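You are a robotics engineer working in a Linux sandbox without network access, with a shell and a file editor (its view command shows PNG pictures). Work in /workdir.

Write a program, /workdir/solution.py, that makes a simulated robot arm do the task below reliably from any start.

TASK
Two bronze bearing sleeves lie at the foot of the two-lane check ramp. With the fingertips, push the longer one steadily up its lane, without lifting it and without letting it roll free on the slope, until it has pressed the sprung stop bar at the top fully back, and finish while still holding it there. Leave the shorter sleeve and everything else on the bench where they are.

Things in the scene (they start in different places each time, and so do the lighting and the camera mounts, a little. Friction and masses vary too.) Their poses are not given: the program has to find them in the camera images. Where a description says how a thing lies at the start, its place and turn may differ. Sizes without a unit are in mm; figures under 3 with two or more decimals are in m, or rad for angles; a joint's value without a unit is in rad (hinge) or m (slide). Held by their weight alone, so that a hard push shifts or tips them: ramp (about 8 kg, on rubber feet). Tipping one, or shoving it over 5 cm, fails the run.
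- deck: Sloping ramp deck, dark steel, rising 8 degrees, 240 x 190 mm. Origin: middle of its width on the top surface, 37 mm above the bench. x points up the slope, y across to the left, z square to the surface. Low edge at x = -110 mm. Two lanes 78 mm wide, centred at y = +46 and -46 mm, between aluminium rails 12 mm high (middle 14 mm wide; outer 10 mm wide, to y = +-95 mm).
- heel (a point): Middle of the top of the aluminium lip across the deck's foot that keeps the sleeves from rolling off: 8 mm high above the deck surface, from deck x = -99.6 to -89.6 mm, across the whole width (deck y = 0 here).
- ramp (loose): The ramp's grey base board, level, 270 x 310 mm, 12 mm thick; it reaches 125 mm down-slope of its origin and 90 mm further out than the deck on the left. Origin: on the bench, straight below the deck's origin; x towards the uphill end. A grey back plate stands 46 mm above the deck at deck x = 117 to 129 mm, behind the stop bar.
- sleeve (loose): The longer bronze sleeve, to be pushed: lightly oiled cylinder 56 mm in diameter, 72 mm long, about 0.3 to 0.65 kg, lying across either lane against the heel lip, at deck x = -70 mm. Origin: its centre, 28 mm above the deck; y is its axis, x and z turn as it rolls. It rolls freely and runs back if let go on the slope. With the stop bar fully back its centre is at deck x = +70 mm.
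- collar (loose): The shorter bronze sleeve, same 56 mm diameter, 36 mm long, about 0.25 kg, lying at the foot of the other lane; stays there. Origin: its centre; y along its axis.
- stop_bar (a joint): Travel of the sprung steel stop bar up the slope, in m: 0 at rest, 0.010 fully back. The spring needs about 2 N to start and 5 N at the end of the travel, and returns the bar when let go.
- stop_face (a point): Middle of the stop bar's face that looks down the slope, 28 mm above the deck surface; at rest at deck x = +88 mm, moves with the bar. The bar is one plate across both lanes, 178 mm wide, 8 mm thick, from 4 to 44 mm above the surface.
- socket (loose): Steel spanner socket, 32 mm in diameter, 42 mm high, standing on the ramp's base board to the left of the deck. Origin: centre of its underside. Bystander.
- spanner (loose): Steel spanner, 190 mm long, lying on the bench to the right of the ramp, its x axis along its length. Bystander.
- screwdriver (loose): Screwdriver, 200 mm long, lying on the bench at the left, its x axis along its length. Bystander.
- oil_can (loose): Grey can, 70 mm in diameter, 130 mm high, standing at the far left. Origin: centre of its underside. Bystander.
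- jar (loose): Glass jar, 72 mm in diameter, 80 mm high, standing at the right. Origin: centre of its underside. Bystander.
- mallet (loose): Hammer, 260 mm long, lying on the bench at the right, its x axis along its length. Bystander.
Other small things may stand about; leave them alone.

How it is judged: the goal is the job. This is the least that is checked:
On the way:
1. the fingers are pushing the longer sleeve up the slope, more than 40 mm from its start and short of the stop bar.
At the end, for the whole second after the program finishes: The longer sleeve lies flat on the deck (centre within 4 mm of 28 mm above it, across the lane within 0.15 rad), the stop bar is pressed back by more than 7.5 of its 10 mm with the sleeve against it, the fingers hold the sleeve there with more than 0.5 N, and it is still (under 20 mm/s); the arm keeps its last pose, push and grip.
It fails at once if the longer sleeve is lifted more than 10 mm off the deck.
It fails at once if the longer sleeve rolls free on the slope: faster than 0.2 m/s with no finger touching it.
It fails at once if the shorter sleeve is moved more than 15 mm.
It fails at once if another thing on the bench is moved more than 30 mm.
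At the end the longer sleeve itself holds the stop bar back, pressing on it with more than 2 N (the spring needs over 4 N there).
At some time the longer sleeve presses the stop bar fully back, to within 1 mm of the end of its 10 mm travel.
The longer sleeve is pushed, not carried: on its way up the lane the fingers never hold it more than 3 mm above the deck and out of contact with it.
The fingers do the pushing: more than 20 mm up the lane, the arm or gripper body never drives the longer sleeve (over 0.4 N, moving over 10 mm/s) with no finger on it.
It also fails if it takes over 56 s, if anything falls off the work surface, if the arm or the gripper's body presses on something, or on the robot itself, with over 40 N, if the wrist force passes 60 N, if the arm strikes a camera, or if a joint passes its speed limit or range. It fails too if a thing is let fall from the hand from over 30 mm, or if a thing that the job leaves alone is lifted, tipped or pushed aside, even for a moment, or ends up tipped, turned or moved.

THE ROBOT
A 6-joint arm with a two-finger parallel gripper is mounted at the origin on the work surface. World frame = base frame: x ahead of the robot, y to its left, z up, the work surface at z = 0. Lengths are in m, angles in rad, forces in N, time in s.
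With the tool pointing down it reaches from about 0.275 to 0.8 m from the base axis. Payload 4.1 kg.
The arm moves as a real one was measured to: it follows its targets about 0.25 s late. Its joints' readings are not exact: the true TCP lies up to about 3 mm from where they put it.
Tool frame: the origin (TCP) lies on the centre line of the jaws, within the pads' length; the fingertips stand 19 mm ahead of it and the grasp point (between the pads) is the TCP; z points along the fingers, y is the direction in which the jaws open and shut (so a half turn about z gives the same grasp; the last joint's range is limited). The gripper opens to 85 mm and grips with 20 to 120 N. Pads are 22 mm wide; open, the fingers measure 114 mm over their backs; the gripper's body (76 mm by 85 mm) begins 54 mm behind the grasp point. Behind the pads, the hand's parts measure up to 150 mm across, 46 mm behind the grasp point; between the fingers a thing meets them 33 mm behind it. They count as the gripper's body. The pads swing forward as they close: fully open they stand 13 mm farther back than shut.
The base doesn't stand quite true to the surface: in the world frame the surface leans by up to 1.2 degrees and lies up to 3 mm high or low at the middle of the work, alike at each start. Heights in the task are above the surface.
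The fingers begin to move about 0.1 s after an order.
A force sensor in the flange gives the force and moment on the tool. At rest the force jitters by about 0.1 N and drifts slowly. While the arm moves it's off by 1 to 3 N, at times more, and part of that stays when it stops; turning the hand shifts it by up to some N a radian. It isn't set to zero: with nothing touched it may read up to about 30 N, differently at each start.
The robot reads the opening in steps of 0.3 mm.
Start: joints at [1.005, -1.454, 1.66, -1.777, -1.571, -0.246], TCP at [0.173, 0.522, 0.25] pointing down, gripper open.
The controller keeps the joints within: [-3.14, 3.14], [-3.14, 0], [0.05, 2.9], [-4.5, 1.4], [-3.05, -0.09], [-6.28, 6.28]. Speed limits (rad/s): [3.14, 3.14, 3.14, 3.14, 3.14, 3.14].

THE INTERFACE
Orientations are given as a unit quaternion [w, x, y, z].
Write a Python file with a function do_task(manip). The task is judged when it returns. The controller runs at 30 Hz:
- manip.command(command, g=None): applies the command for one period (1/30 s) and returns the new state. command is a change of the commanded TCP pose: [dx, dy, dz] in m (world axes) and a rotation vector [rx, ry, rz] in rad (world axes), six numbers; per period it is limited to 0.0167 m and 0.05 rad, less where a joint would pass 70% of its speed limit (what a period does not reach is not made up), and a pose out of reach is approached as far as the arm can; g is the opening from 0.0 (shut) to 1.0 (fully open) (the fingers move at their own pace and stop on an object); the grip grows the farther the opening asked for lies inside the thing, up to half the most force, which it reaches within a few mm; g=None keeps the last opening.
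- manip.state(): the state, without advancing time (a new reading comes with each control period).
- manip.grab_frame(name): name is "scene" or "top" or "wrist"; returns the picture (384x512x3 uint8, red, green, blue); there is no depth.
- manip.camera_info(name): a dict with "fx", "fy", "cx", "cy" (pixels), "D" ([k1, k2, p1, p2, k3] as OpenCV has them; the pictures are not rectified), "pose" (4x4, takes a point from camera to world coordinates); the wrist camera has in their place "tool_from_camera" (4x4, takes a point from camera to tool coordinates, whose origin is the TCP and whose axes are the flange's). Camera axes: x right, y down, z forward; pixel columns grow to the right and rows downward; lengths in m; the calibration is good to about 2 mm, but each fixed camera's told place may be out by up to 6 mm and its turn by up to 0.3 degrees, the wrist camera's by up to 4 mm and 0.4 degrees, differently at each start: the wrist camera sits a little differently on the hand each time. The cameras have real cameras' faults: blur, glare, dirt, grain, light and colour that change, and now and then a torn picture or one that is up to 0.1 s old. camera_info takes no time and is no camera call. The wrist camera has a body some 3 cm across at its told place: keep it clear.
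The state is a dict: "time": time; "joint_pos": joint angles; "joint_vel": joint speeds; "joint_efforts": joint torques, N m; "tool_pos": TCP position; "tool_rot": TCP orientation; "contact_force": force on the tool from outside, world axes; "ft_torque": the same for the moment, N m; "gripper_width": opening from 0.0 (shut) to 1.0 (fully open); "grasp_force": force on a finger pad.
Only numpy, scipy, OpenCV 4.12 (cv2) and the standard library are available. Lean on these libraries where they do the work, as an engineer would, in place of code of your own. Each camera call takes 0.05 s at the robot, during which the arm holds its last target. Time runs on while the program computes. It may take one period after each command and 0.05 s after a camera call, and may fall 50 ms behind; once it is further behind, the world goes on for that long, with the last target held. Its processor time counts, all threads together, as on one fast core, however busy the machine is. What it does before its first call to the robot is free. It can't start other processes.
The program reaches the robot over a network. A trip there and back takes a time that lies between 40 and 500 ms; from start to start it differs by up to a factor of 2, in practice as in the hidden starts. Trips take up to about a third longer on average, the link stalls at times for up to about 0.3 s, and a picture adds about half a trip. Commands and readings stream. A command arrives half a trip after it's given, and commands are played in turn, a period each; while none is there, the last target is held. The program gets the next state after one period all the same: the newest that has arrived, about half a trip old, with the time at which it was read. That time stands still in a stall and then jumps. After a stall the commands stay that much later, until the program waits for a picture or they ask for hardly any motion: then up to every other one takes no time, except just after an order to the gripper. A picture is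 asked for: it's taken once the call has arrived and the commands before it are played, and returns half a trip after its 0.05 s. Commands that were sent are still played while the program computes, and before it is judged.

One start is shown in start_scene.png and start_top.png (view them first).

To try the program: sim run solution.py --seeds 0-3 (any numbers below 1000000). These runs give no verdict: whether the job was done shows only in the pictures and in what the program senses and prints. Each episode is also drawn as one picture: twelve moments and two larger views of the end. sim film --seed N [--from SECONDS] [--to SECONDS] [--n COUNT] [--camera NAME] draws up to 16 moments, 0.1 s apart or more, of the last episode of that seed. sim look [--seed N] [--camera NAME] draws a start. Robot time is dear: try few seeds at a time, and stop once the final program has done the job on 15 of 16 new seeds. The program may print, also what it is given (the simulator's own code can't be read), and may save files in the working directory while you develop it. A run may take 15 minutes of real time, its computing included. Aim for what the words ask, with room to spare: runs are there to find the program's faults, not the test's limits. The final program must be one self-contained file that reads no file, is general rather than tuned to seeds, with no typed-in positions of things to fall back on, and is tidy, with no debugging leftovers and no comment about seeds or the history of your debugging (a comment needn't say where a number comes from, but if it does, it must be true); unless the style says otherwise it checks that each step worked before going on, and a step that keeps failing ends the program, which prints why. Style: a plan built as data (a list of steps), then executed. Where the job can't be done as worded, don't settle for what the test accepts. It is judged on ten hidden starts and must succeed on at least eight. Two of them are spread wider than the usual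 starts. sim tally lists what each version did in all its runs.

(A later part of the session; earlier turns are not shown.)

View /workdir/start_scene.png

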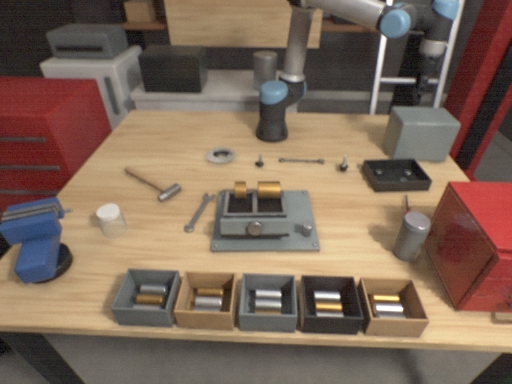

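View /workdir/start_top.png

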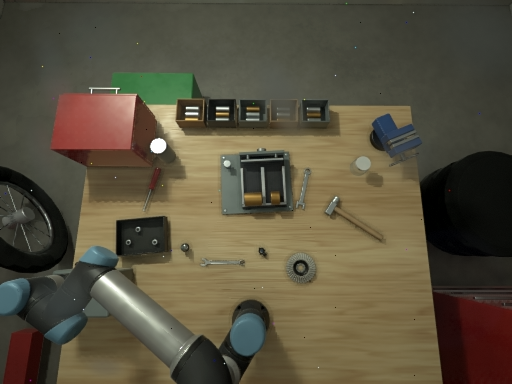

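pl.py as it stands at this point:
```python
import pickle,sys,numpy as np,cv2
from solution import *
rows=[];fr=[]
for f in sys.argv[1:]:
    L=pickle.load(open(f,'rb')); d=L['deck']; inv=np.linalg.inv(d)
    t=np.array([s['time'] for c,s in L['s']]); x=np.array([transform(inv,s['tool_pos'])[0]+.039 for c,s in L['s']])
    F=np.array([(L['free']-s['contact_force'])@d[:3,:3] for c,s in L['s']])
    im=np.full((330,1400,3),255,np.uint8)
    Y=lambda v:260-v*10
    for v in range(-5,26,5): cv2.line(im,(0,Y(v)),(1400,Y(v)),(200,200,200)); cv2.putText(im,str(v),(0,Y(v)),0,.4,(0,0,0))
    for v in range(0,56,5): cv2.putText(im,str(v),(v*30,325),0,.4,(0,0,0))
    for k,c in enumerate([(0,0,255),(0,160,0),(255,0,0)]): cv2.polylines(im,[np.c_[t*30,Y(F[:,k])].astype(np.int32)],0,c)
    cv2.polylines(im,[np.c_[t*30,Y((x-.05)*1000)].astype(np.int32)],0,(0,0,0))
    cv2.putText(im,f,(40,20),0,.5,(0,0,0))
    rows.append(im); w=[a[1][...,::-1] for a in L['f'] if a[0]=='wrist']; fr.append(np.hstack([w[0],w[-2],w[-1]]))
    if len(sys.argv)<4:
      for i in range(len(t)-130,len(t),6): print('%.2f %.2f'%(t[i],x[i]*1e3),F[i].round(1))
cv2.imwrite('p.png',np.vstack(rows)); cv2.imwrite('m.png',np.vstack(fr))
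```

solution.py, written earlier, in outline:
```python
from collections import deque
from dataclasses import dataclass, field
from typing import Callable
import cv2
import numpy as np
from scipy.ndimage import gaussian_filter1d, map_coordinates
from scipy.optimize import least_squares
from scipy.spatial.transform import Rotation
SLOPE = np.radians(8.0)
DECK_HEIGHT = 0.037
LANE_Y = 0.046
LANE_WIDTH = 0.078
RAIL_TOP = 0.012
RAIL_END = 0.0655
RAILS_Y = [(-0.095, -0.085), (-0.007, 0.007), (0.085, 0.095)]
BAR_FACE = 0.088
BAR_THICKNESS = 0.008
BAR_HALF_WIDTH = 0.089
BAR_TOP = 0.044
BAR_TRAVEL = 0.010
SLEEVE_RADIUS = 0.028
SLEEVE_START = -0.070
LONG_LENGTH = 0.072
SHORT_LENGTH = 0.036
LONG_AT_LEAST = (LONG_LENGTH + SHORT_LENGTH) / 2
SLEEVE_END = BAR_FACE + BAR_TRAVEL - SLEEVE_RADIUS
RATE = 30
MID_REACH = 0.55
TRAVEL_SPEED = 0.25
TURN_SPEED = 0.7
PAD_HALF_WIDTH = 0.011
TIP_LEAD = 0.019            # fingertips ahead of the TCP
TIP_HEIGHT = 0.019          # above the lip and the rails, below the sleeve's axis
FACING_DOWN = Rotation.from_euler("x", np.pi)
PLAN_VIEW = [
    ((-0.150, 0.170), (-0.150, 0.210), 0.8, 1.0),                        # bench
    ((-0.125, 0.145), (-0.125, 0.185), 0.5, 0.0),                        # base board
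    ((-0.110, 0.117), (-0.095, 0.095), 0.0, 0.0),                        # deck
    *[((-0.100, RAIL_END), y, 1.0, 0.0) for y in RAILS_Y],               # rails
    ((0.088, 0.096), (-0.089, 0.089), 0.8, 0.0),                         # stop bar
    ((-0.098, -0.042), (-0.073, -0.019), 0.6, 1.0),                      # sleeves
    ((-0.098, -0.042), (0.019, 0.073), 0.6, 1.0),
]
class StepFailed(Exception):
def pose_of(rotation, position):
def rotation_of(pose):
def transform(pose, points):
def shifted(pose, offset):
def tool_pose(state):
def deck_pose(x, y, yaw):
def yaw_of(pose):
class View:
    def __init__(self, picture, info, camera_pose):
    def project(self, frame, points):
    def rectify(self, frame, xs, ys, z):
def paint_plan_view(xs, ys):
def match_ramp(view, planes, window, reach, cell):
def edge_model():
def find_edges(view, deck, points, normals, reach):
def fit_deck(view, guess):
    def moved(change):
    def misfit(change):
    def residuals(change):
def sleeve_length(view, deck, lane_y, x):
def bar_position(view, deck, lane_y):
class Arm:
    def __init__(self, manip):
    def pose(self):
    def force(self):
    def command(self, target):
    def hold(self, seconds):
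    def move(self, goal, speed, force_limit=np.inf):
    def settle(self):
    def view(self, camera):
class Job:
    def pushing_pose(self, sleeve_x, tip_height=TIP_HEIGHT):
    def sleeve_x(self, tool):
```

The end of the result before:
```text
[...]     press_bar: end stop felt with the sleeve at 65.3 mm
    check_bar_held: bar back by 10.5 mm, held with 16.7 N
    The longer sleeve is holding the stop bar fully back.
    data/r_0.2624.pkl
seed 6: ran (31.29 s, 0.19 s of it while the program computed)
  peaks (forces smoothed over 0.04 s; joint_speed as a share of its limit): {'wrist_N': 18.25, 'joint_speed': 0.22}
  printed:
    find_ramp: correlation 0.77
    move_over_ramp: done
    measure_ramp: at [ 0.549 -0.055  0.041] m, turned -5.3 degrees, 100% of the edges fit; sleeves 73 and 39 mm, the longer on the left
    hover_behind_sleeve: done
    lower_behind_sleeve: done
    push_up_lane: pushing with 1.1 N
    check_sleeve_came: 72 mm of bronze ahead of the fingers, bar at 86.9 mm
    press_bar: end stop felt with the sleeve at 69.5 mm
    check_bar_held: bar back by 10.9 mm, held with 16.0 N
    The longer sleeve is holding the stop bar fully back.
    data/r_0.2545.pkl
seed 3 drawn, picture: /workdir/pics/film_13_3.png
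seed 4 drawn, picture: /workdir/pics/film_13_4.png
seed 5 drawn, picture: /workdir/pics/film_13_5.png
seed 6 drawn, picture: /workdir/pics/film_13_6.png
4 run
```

```bash
cd /workdir; python3 pl.py data/r_0.2858.pkl data/r_0.2741.pkl data/r_0.2624.pkl data/r_0.2545.pkl
```

View /workdir/p.png

View /workdir/m.png

```bash
cd /workdir; sim film --seed 5 --from 8 --to 13 --n 12 --camera wrist
```

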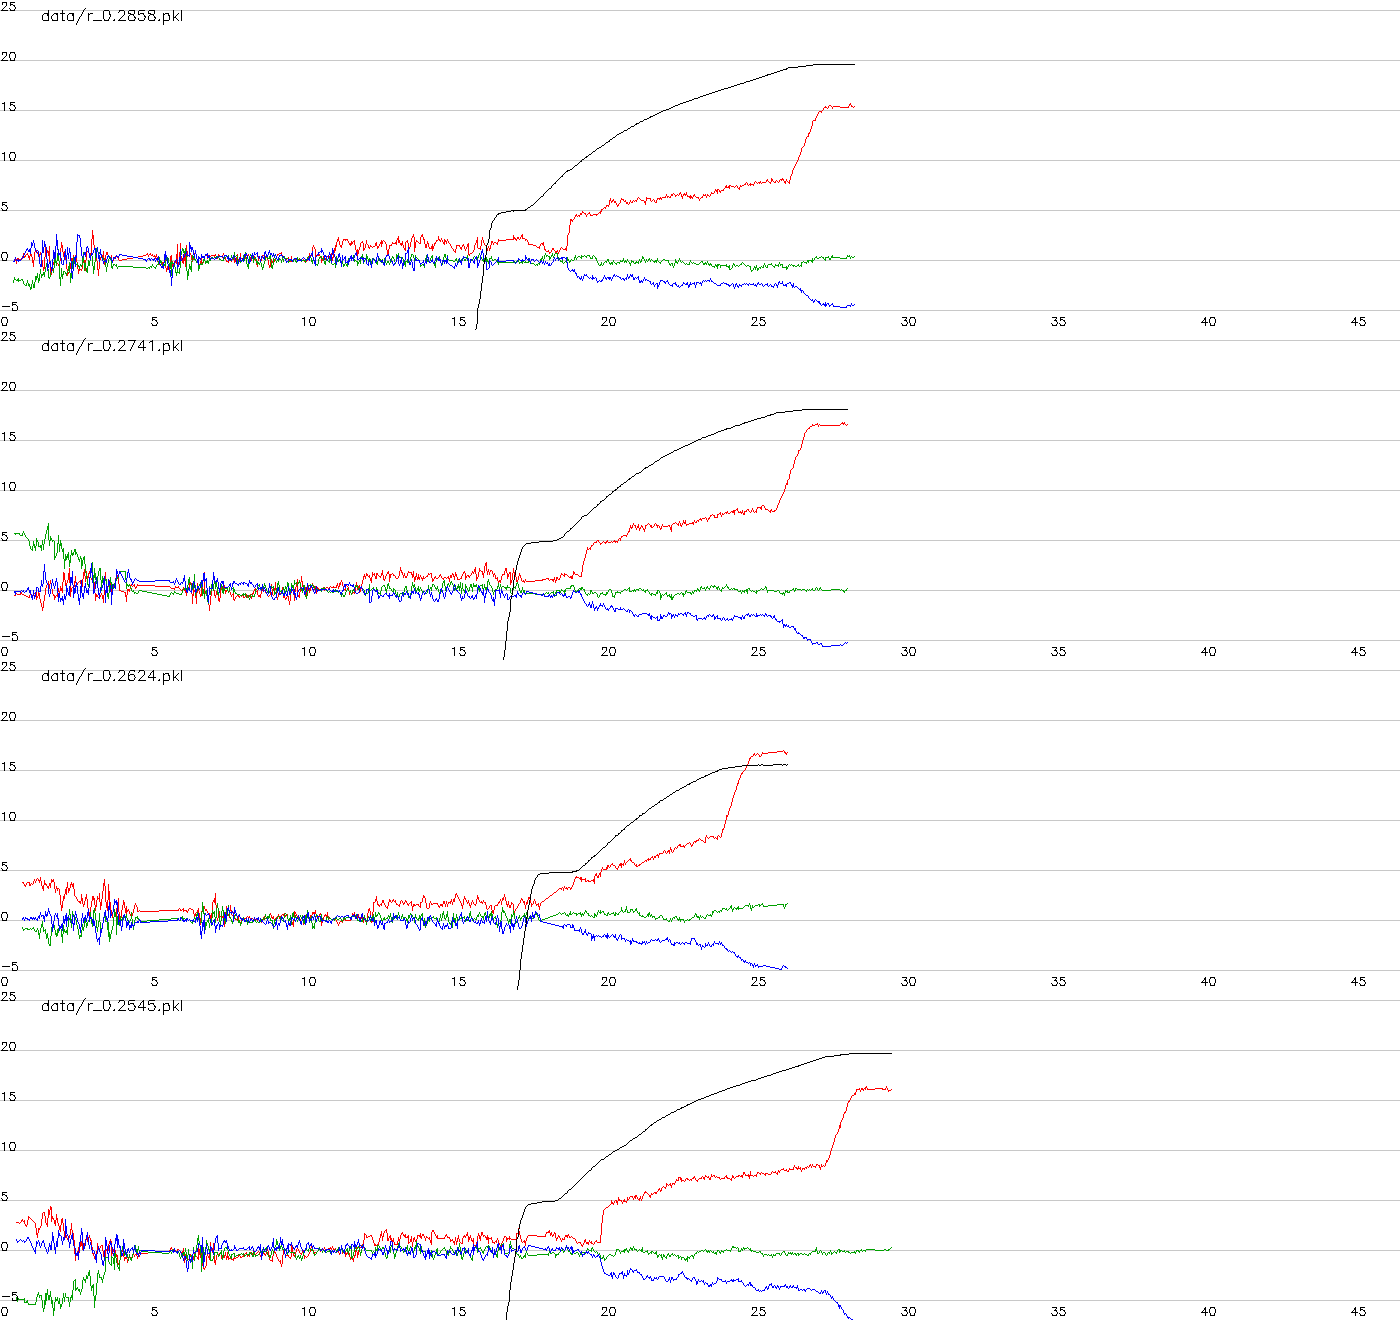

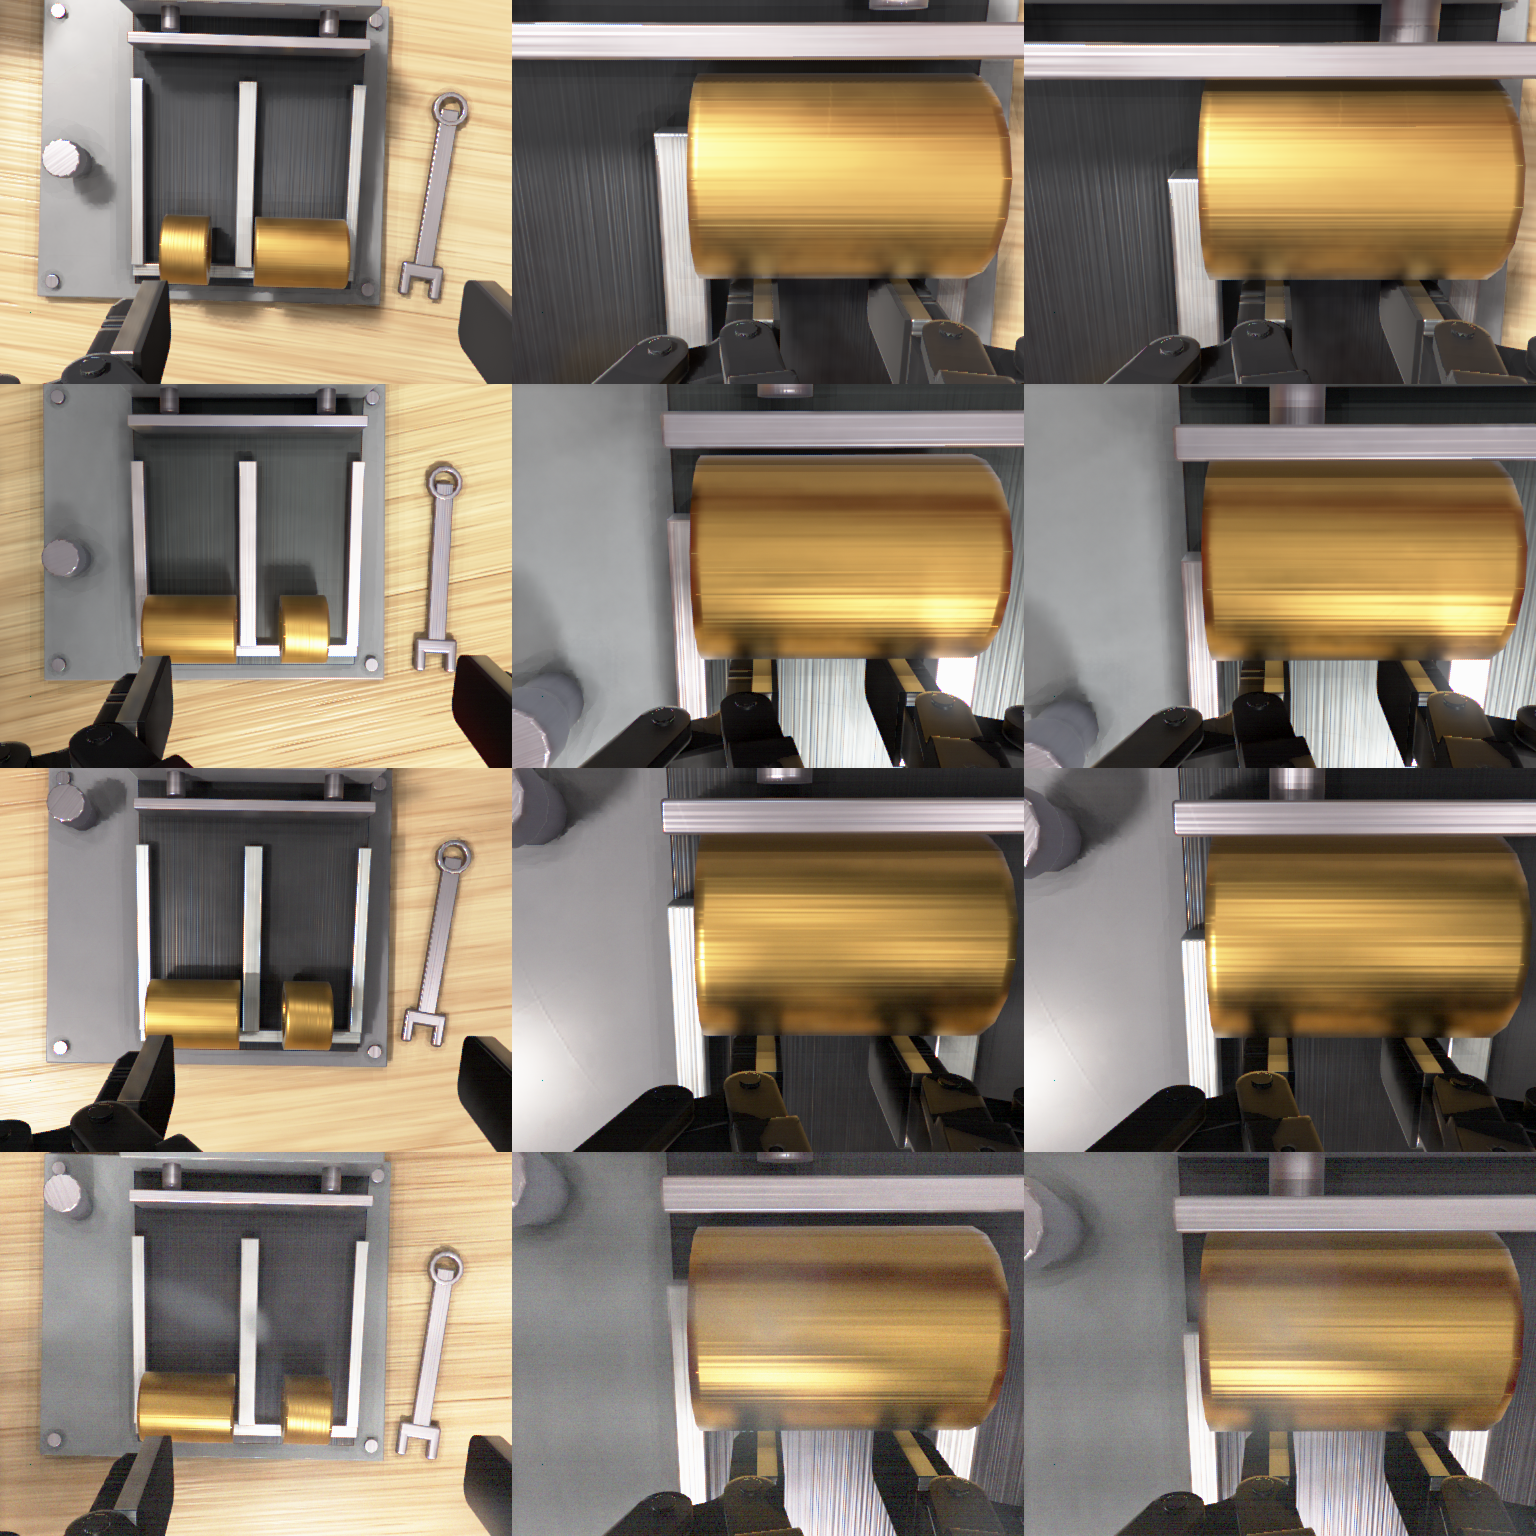

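```text
picture: /workdir/pics/part_0_5.png
```

View /workdir/pics/part_0_5.png

```bash
cd /workdir; sed -i 's/to_x=0.055/to_x=0.053/' solution.py; for s in $(seq 100 123); do sim look --seed $s --camera top; done | tail -24 | awk '{print $2}' > l.txt; python3 -c "
import cv2,numpy as np
ims=[cv2.imread(f.strip())[70:290,130:400] for f in open('l.txt')]
cv2.imwrite('m.png',np.vstack([np.hstack(ims[i:i+6]) for i in range(0,24,6)]))"
```

View /workdir/m.png

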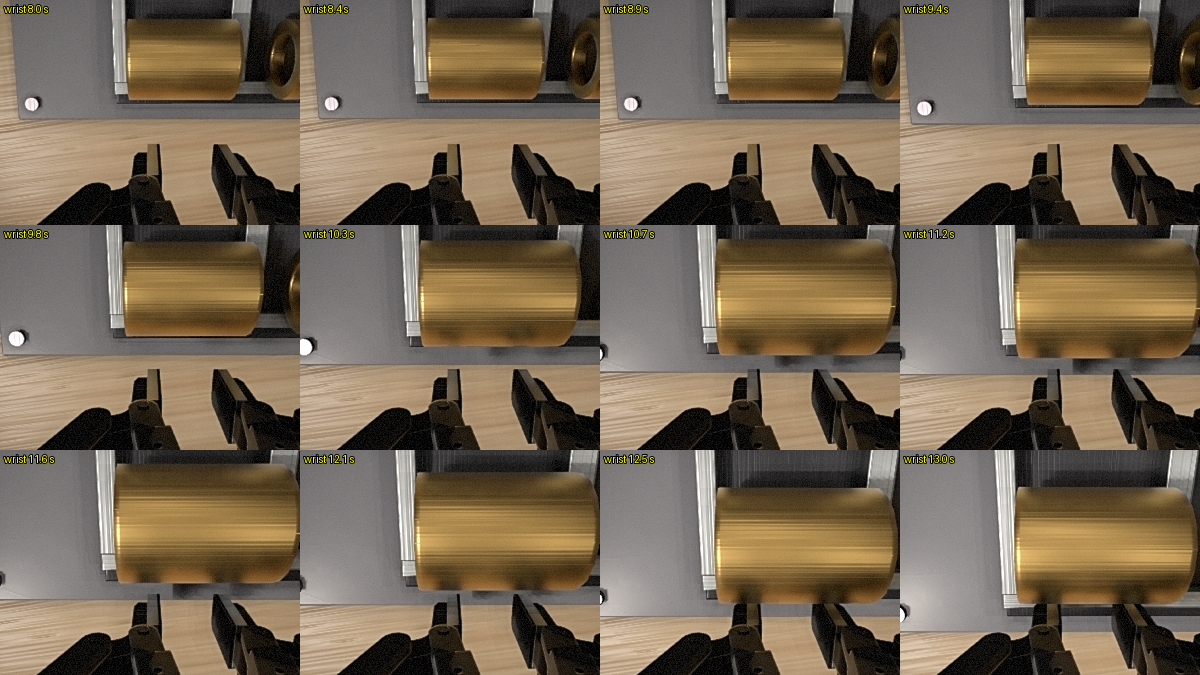

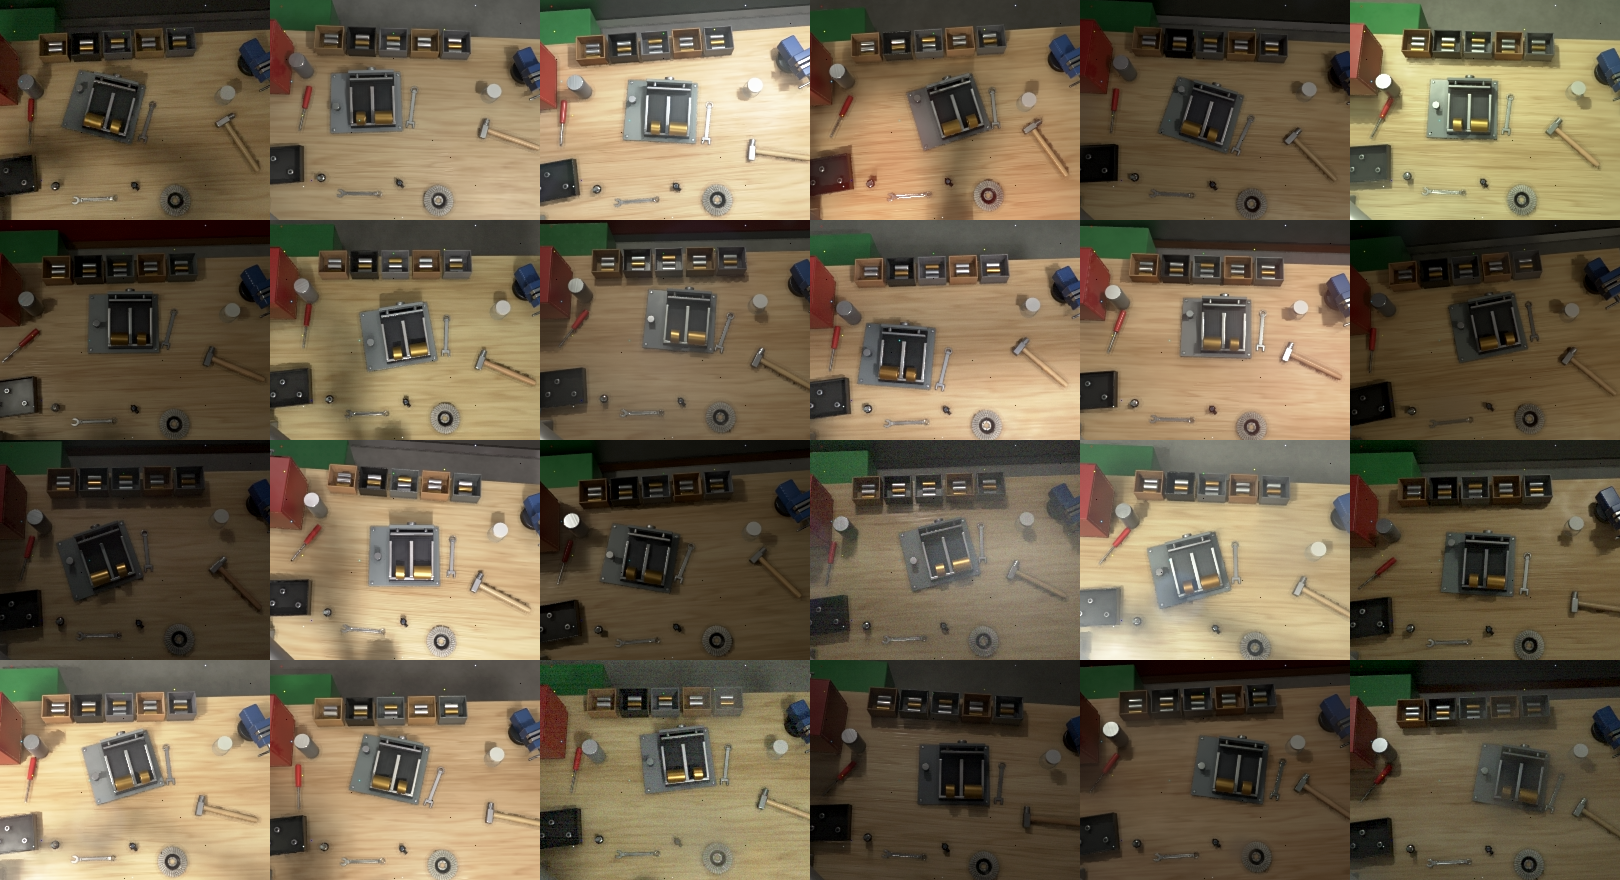

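```bash
cd /workdir; cat > t3.py <<'E'
import pickle
from solution import *
info=pickle.load(open('data/a_0.2624.pkl','rb'))['top'][1]; out=[]
for f in open('l.txt'):
    im=cv2.imread(f.strip()); v=View(im[...,::-1],info,info['pose'])
    planes=[pose_of(Rotation.from_euler('z',a,degrees=True),[.55,0,DECK_HEIGHT]) for a in range(-80,81,4)]
    sc,p=match_ramp(v,planes,PLAN_VIEW[0][:2],.28,.004); print('%.2f'%sc,end=' ')
    cv2.polylines(im,[v.project(p,[(-.11,-.095,0),(.13,-.095,0),(.13,.095,0),(-.11,.095,0)]).round().astype(np.int32)],1,(0,255,0))
    out.append(im[70:290,130:400])
cv2.imwrite('m.png',np.vstack([np.hstack(out[i:i+6]) for i in range(0,24,6)]))
E
python3 t3.py
```

View /workdir/m.png

```text
0.72 0.76 0.75 0.76 0.77 0.72 0.74 0.79 0.70 0.82 0.77 0.78 0.72 0.81 0.70 0.71 0.72 0.75 0.79 0.80 0.74 0.77 0.73 0.76
```

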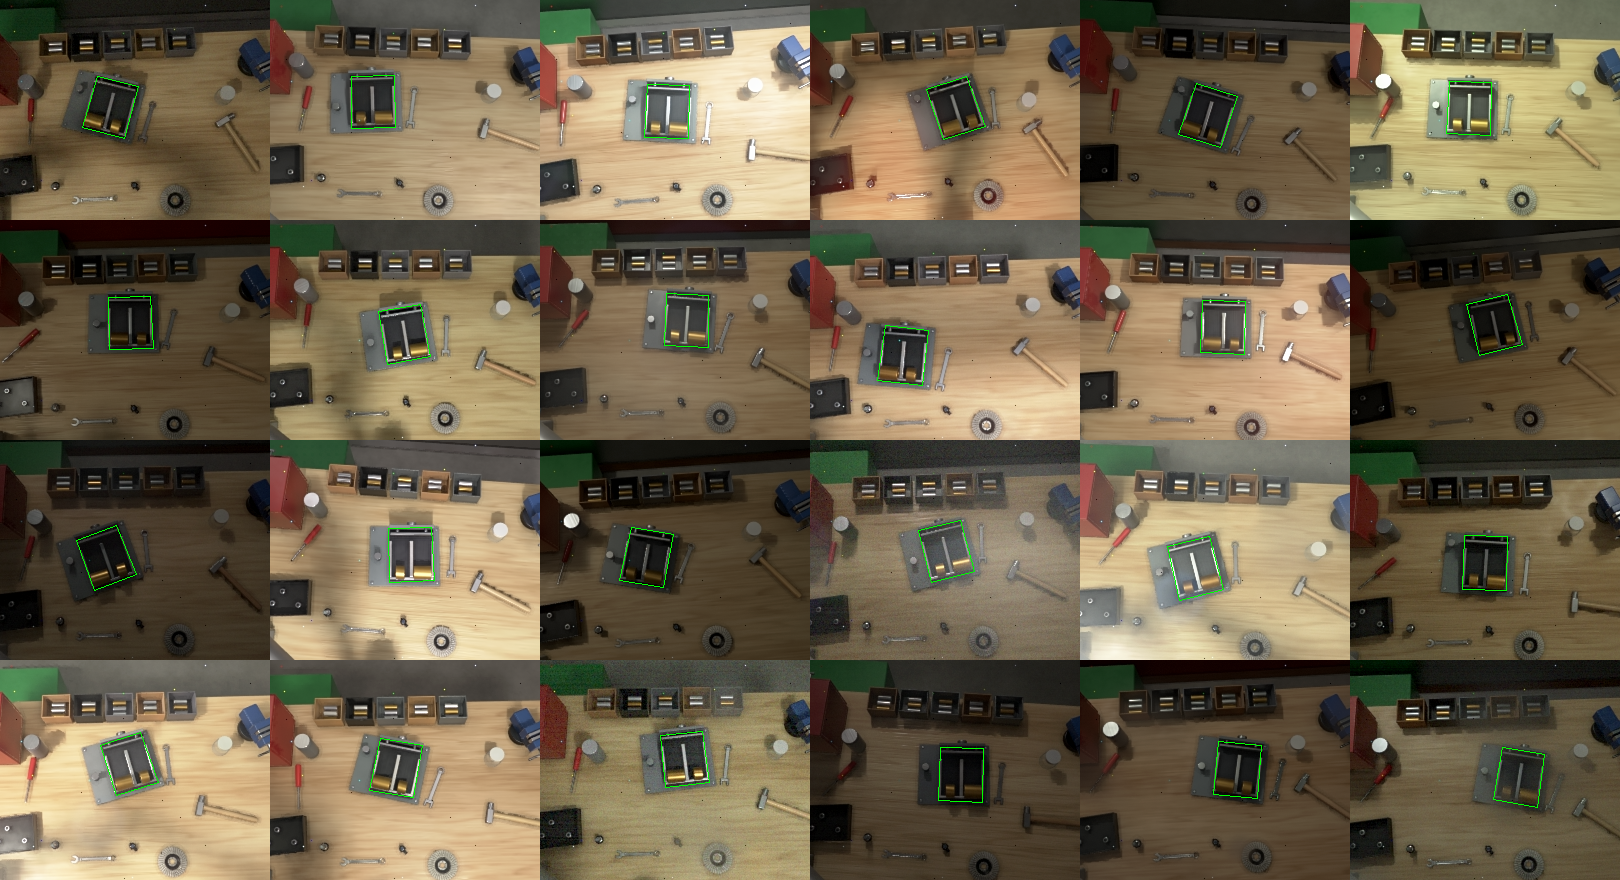

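```bash
cd /workdir; sim run solution.py --seeds 108-115 | grep -v ': done'
```

```text
seed 108: ran (34.78 s, 0.09 s of it while the program computed)
  peaks (forces smoothed over 0.04 s; joint_speed as a share of its limit): {'wrist_N': 18.61, 'joint_speed': 0.2}
  printed:
    find_ramp: correlation 0.72
    measure_ramp: at [ 0.607 -0.075  0.036] m, turned -6.4 degrees, 100% of the edges fit; sleeves 72 and 40 mm, the longer on the right
    push_up_lane: pushing with 2.2 N
    check_sleeve_came: 75 mm of bronze ahead of the fingers, bar at 85.8 mm
    press_bar: end stop felt with the sleeve at 71.2 mm
    check_bar_held: bar back by 11.0 mm, held with 17.4 N
    The longer sleeve is holding the stop bar fully back.
seed 109: ran (29.22 s, 0.1 s of it while the program computed)
  peaks (forces smoothed over 0.04 s; joint_speed as a share of its limit): {'wrist_N': 17.73, 'joint_speed': 0.18}
  printed:
    find_ramp: correlation 0.82
    measure_ramp: at [0.496 0.127 0.039] m, turned -7.2 degrees, 100% of the edges fit; sleeves 73 and 39 mm, the longer on the left
    push_up_lane: pushing with 2.1 N
    check_sleeve_came: 72 mm of bronze ahead of the fingers, bar at 84.9 mm
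    press_bar: end stop felt with the sleeve at 66.6 mm
    check_bar_held: bar back by 10.9 mm, held with 16.8 N
    The longer sleeve is holding the stop bar fully back.
seed 110: ran (32.59 s, 0.11 s of it while the program computed)
  peaks (forces smoothed over 0.04 s; joint_speed as a share of its limit): {'wrist_N': 19.44, 'joint_speed': 0.21}
  printed:
    find_ramp: correlation 0.78
    measure_ramp: at [ 0.613 -0.081  0.041] m, turned -0.5 degrees, 100% of the edges fit; sleeves 74 and 40 mm, the longer on the left
    push_up_lane: pushing with 1.7 N
    check_sleeve_came: 73 mm of bronze ahead of the fingers, bar at 85.0 mm
    press_bar: end stop felt with the sleeve at 69.9 mm
    check_bar_held: bar back by 10.7 mm, held with 17.8 N
    The longer sleeve is holding the stop bar fully back.
seed 111: ran (32.07 s, 0.12 s of it while the program computed)
  peaks (forces smoothed over 0.04 s; joint_speed as a share of its limit): {'wrist_N': 17.85, 'joint_speed': 0.21}
  printed:
    find_ramp: correlation 0.78
    measure_ramp: at [ 0.611 -0.105  0.039] m, turned 5.7 degrees, 100% of the edges fit; sleeves 74 and 39 mm, the longer on the left
    push_up_lane: pushing with 1.9 N
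    check_sleeve_came: 73 mm of bronze ahead of the fingers, bar at 85.2 mm
    press_bar: end stop felt with the sleeve at 68.9 mm
    check_bar_held: bar back by 10.9 mm, held with 16.2 N
    The longer sleeve is holding the stop bar fully back.
seed 112: ran (28.36 s, 0.09 s of it while the program computed)
  peaks (forces smoothed over 0.04 s; joint_speed as a share of its limit): {'wrist_N': 16.3, 'joint_speed': 0.2}
  printed:
    find_ramp: correlation 0.76
    measure_ramp: at [0.544 0.087 0.039] m, turned 18.1 degrees, 100% of the edges fit; sleeves 72 and 40 mm, the longer on the left
    push_up_lane: pushing with 1.9 N
    check_sleeve_came: 73 mm of bronze ahead of the fingers, bar at 85.6 mm
    press_bar: end stop felt with the sleeve at 67.2 mm
    check_bar_held: bar back by 10.6 mm, held with 15.6 N
    The longer sleeve is holding the stop bar fully back.
seed 113: ran (27.57 s, 0.1 s of it while the program computed)
  peaks (forces smoothed over 0.04 s; joint_speed as a share of its limit): {'wrist_N': 20.06, 'joint_speed': 0.22}
  printed:
    find_ramp: correlation 0.82
    measure_ramp: at [ 0.553 -0.058  0.039] m, turned 3.5 degrees, 100% of the edges fit; sleeves 72 and 50 mm, the longer on the right
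    push_up_lane: pushing with 2.6 N
    check_sleeve_came: 78 mm of bronze ahead of the fingers, bar at 86.5 mm
    press_bar: end stop felt with the sleeve at 65.6 mm
    check_bar_held: bar back by 10.9 mm, held with 18.6 N
    The longer sleeve is holding the stop bar fully back.
seed 114: ran (30.27 s, 0.09 s of it while the program computed)
  peaks (forces smoothed over 0.04 s; joint_speed as a share of its limit): {'wrist_N': 15.65, 'joint_speed': 0.18}
  printed:
    find_ramp: correlation 0.70
    measure_ramp: at [0.565 0.065 0.036] m, turned -14.5 degrees, 100% of the edges fit; sleeves 73 and 40 mm, the longer on the right
    push_up_lane: pushing with 1.5 N
    check_sleeve_came: 73 mm of bronze ahead of the fingers, bar at 85.7 mm
    press_bar: end stop felt with the sleeve at 69.6 mm
    check_bar_held: bar back by 11.1 mm, held with 14.9 N
    The longer sleeve is holding the stop bar fully back.
seed 115: ran (27.0 s, 0.07 s of it while the program computed)
  peaks (forces smoothed over 0.04 s; joint_speed as a share of its limit): {'wrist_N': 17.09, 'joint_speed': 0.22}
  printed:
    find_ramp: correlation 0.71
    measure_ramp: at [ 0.587 -0.065  0.035] m, turned 11.5 degrees, 100% of the edges fit; sleeves 75 and 39 mm, the longer on the right
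    push_up_lane: pushing with 1.5 N
    check_sleeve_came: 75 mm of bronze ahead of the fingers, bar at 84.2 mm
    press_bar: end stop felt with the sleeve at 65.2 mm
    check_bar_held: bar back by 10.7 mm, held with 16.3 N
    The longer sleeve is holding the stop bar fully back.
seed 108 drawn, picture: /workdir/pics/film_21_108.png
seed 109 drawn, picture: /workdir/pics/film_21_109.png
seed 110 drawn, picture: /workdir/pics/film_21_110.png
seed 111 drawn, picture: /workdir/pics/film_21_111.png
seed 112 drawn, picture: /workdir/pics/film_21_112.png
seed 113 drawn, picture: /workdir/pics/film_21_113.png
seed 114 drawn, picture: /workdir/pics/film_21_114.png
seed 115 drawn, picture: /workdir/pics/film_21_115.png
8 run
```

```bash
cd /workdir; sim run solution.py --seeds 116-123 | grep -v ': done'
```

View /workdir/pics/film_21_113.png

```text
seed 116: ran (26.35 s, 0.1 s of it while the program computed)
  peaks (forces smoothed over 0.04 s; joint_speed as a share of its limit): {'wrist_N': 17.63, 'joint_speed': 0.22}
  printed:
    find_ramp: correlation 0.74
    measure_ramp: at [0.518 0.057 0.039] m, turned 16.4 degrees, 100% of the edges fit; sleeves 74 and 39 mm, the longer on the right
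    push_up_lane: pushing with 1.8 N
    check_sleeve_came: 75 mm of bronze ahead of the fingers, bar at 85.6 mm
    press_bar: end stop felt with the sleeve at 65.0 mm
    check_bar_held: bar back by 10.8 mm, held with 16.8 N
    The longer sleeve is holding the stop bar fully back.
seed 117: ran (28.46 s, 0.12 s of it while the program computed)
  peaks (forces smoothed over 0.04 s; joint_speed as a share of its limit): {'wrist_N': 17.86, 'joint_speed': 0.22}
  printed:
    find_ramp: correlation 0.78
    measure_ramp: at [ 0.543 -0.039  0.035] m, turned -5.8 degrees, 100% of the edges fit; sleeves 74 and 39 mm, the longer on the right
    push_up_lane: pushing with 1.2 N
    check_sleeve_came: 76 mm of bronze ahead of the fingers, bar at 85.6 mm
    press_bar: end stop felt with the sleeve at 66.7 mm
    check_bar_held: bar back by 10.6 mm, held with 16.3 N
    The longer sleeve is holding the stop bar fully back.
seed 118: ran (37.13 s, 0.07 s of it while the program computed)
  peaks (forces smoothed over 0.04 s; joint_speed as a share of its limit): {'wrist_N': 18.46, 'joint_speed': 0.2}
  printed:
    find_ramp: correlation 0.75
    measure_ramp failed (try 1 of 4): the ramp's model fits badly (12% of its edges, height 36 mm)
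    measure_ramp failed (try 2 of 4): the ramp's model fits badly (22% of its edges, height 36 mm)
    measure_ramp failed (try 3 of 4): the ramp's model fits badly (18% of its edges, height 36 mm)
    measure_ramp: at [ 0.617 -0.038  0.038] m, turned 14.1 degrees, 100% of the edges fit; sleeves 72 and 37 mm, the longer on the left
    push_up_lane: pushing with 1.0 N
    check_sleeve_came: 72 mm of bronze ahead of the fingers, bar at 85.6 mm
    press_bar: end stop felt with the sleeve at 67.7 mm
    check_bar_held: bar back by 10.8 mm, held with 17.1 N
    The longer sleeve is holding the stop bar fully back.
seed 119: ran (36.03 s, 0.09 s of it while the program computed)
  peaks (forces smoothed over 0.04 s; joint_speed as a share of its limit): {'wrist_N': 17.92, 'joint_speed': 0.19}
  printed:
    find_ramp: correlation 0.80
    measure_ramp: at [ 0.601 -0.021  0.04 ] m, turned -14.3 degrees, 100% of the edges fit; sleeves 73 and 39 mm, the longer on the left
    push_up_lane: pushing with 1.1 N
    check_sleeve_came: 73 mm of bronze ahead of the fingers, bar at 87.3 mm
    press_bar: end stop felt with the sleeve at 73.6 mm
    check_bar_held: bar back by 10.5 mm, held with 16.4 N
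    The longer sleeve is holding the stop bar fully back.
seed 120: ran (29.89 s, 0.05 s of it while the program computed)
  peaks (forces smoothed over 0.04 s; joint_speed as a share of its limit): {'wrist_N': 17.44, 'joint_speed': 0.2}
  printed:
    find_ramp: correlation 0.76
    measure_ramp: at [ 0.621 -0.078  0.038] m, turned 5.1 degrees, 85% of the edges fit; sleeves 67 and 39 mm, the longer on the left
    push_up_lane: pushing with 1.5 N
    check_sleeve_came: 73 mm of bronze ahead of the fingers, bar at 84.3 mm
    press_bar: end stop felt with the sleeve at 66.3 mm
    check_bar_held: bar back by 10.8 mm, held with 16.4 N
    The longer sleeve is holding the stop bar fully back.
seed 121: ran (29.22 s, 0.09 s of it while the program computed)
  peaks (forces smoothed over 0.04 s; joint_speed as a share of its limit): {'wrist_N': 16.4, 'joint_speed': 0.22}
  printed:
    find_ramp: correlation 0.79
    measure_ramp: at [ 0.576 -0.093  0.041] m, turned 2.6 degrees, 100% of the edges fit; sleeves 76 and 49 mm, the longer on the right
    push_up_lane: pushing with 0.5 N
    check_sleeve_came: 73 mm of bronze ahead of the fingers, bar at 86.2 mm
    press_bar: end stop felt with the sleeve at 66.2 mm
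    check_bar_held: bar back by 10.7 mm, held with 15.9 N
    The longer sleeve is holding the stop bar fully back.
seed 122: ran (30.89 s, 0.09 s of it while the program computed)
  peaks (forces smoothed over 0.04 s; joint_speed as a share of its limit): {'wrist_N': 17.0, 'joint_speed': 0.23}
  printed:
    find_ramp: correlation 0.78
    measure_ramp: at [ 0.563 -0.154  0.036] m, turned -11.9 degrees, 100% of the edges fit; sleeves 75 and 39 mm, the longer on the left
    push_up_lane: pushing with 1.6 N
    check_sleeve_came: 73 mm of bronze ahead of the fingers, bar at 84.6 mm
    press_bar: end stop felt with the sleeve at 68.5 mm
    check_bar_held: bar back by 10.9 mm, held with 15.9 N
    The longer sleeve is holding the stop bar fully back.
seed 123: ran (31.12 s, 0.12 s of it while the program computed)
  peaks (forces smoothed over 0.04 s; joint_speed as a share of its limit): {'wrist_N': 17.5, 'joint_speed': 0.23}
  printed:
    find_ramp: correlation 0.76
    measure_ramp: at [ 0.562 -0.188  0.04 ] m, turned -12.4 degrees, 100% of the edges fit; sleeves 74 and 43 mm, the longer on the right
    push_up_lane: pushing with 1.8 N
    check_sleeve_came: 77 mm of bronze ahead of the fingers, bar at 86.1 mm
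    press_bar: end stop felt with the sleeve at 69.2 mm
    check_bar_held: bar back by 11.0 mm, held with 16.6 N
    The longer sleeve is holding the stop bar fully back.
seed 116 drawn, picture: /workdir/pics/film_29_116.png
seed 117 drawn, picture: /workdir/pics/film_29_117.png
seed 118 drawn, picture: /workdir/pics/film_29_118.png
seed 119 drawn, picture: /workdir/pics/film_29_119.png
seed 120 drawn, picture: /workdir/pics/film_29_120.png
seed 121 drawn, picture: /workdir/pics/film_29_121.png
seed 122 drawn, picture: /workdir/pics/film_29_122.png
seed 123 drawn, picture: /workdir/pics/film_29_123.png
8 run
```

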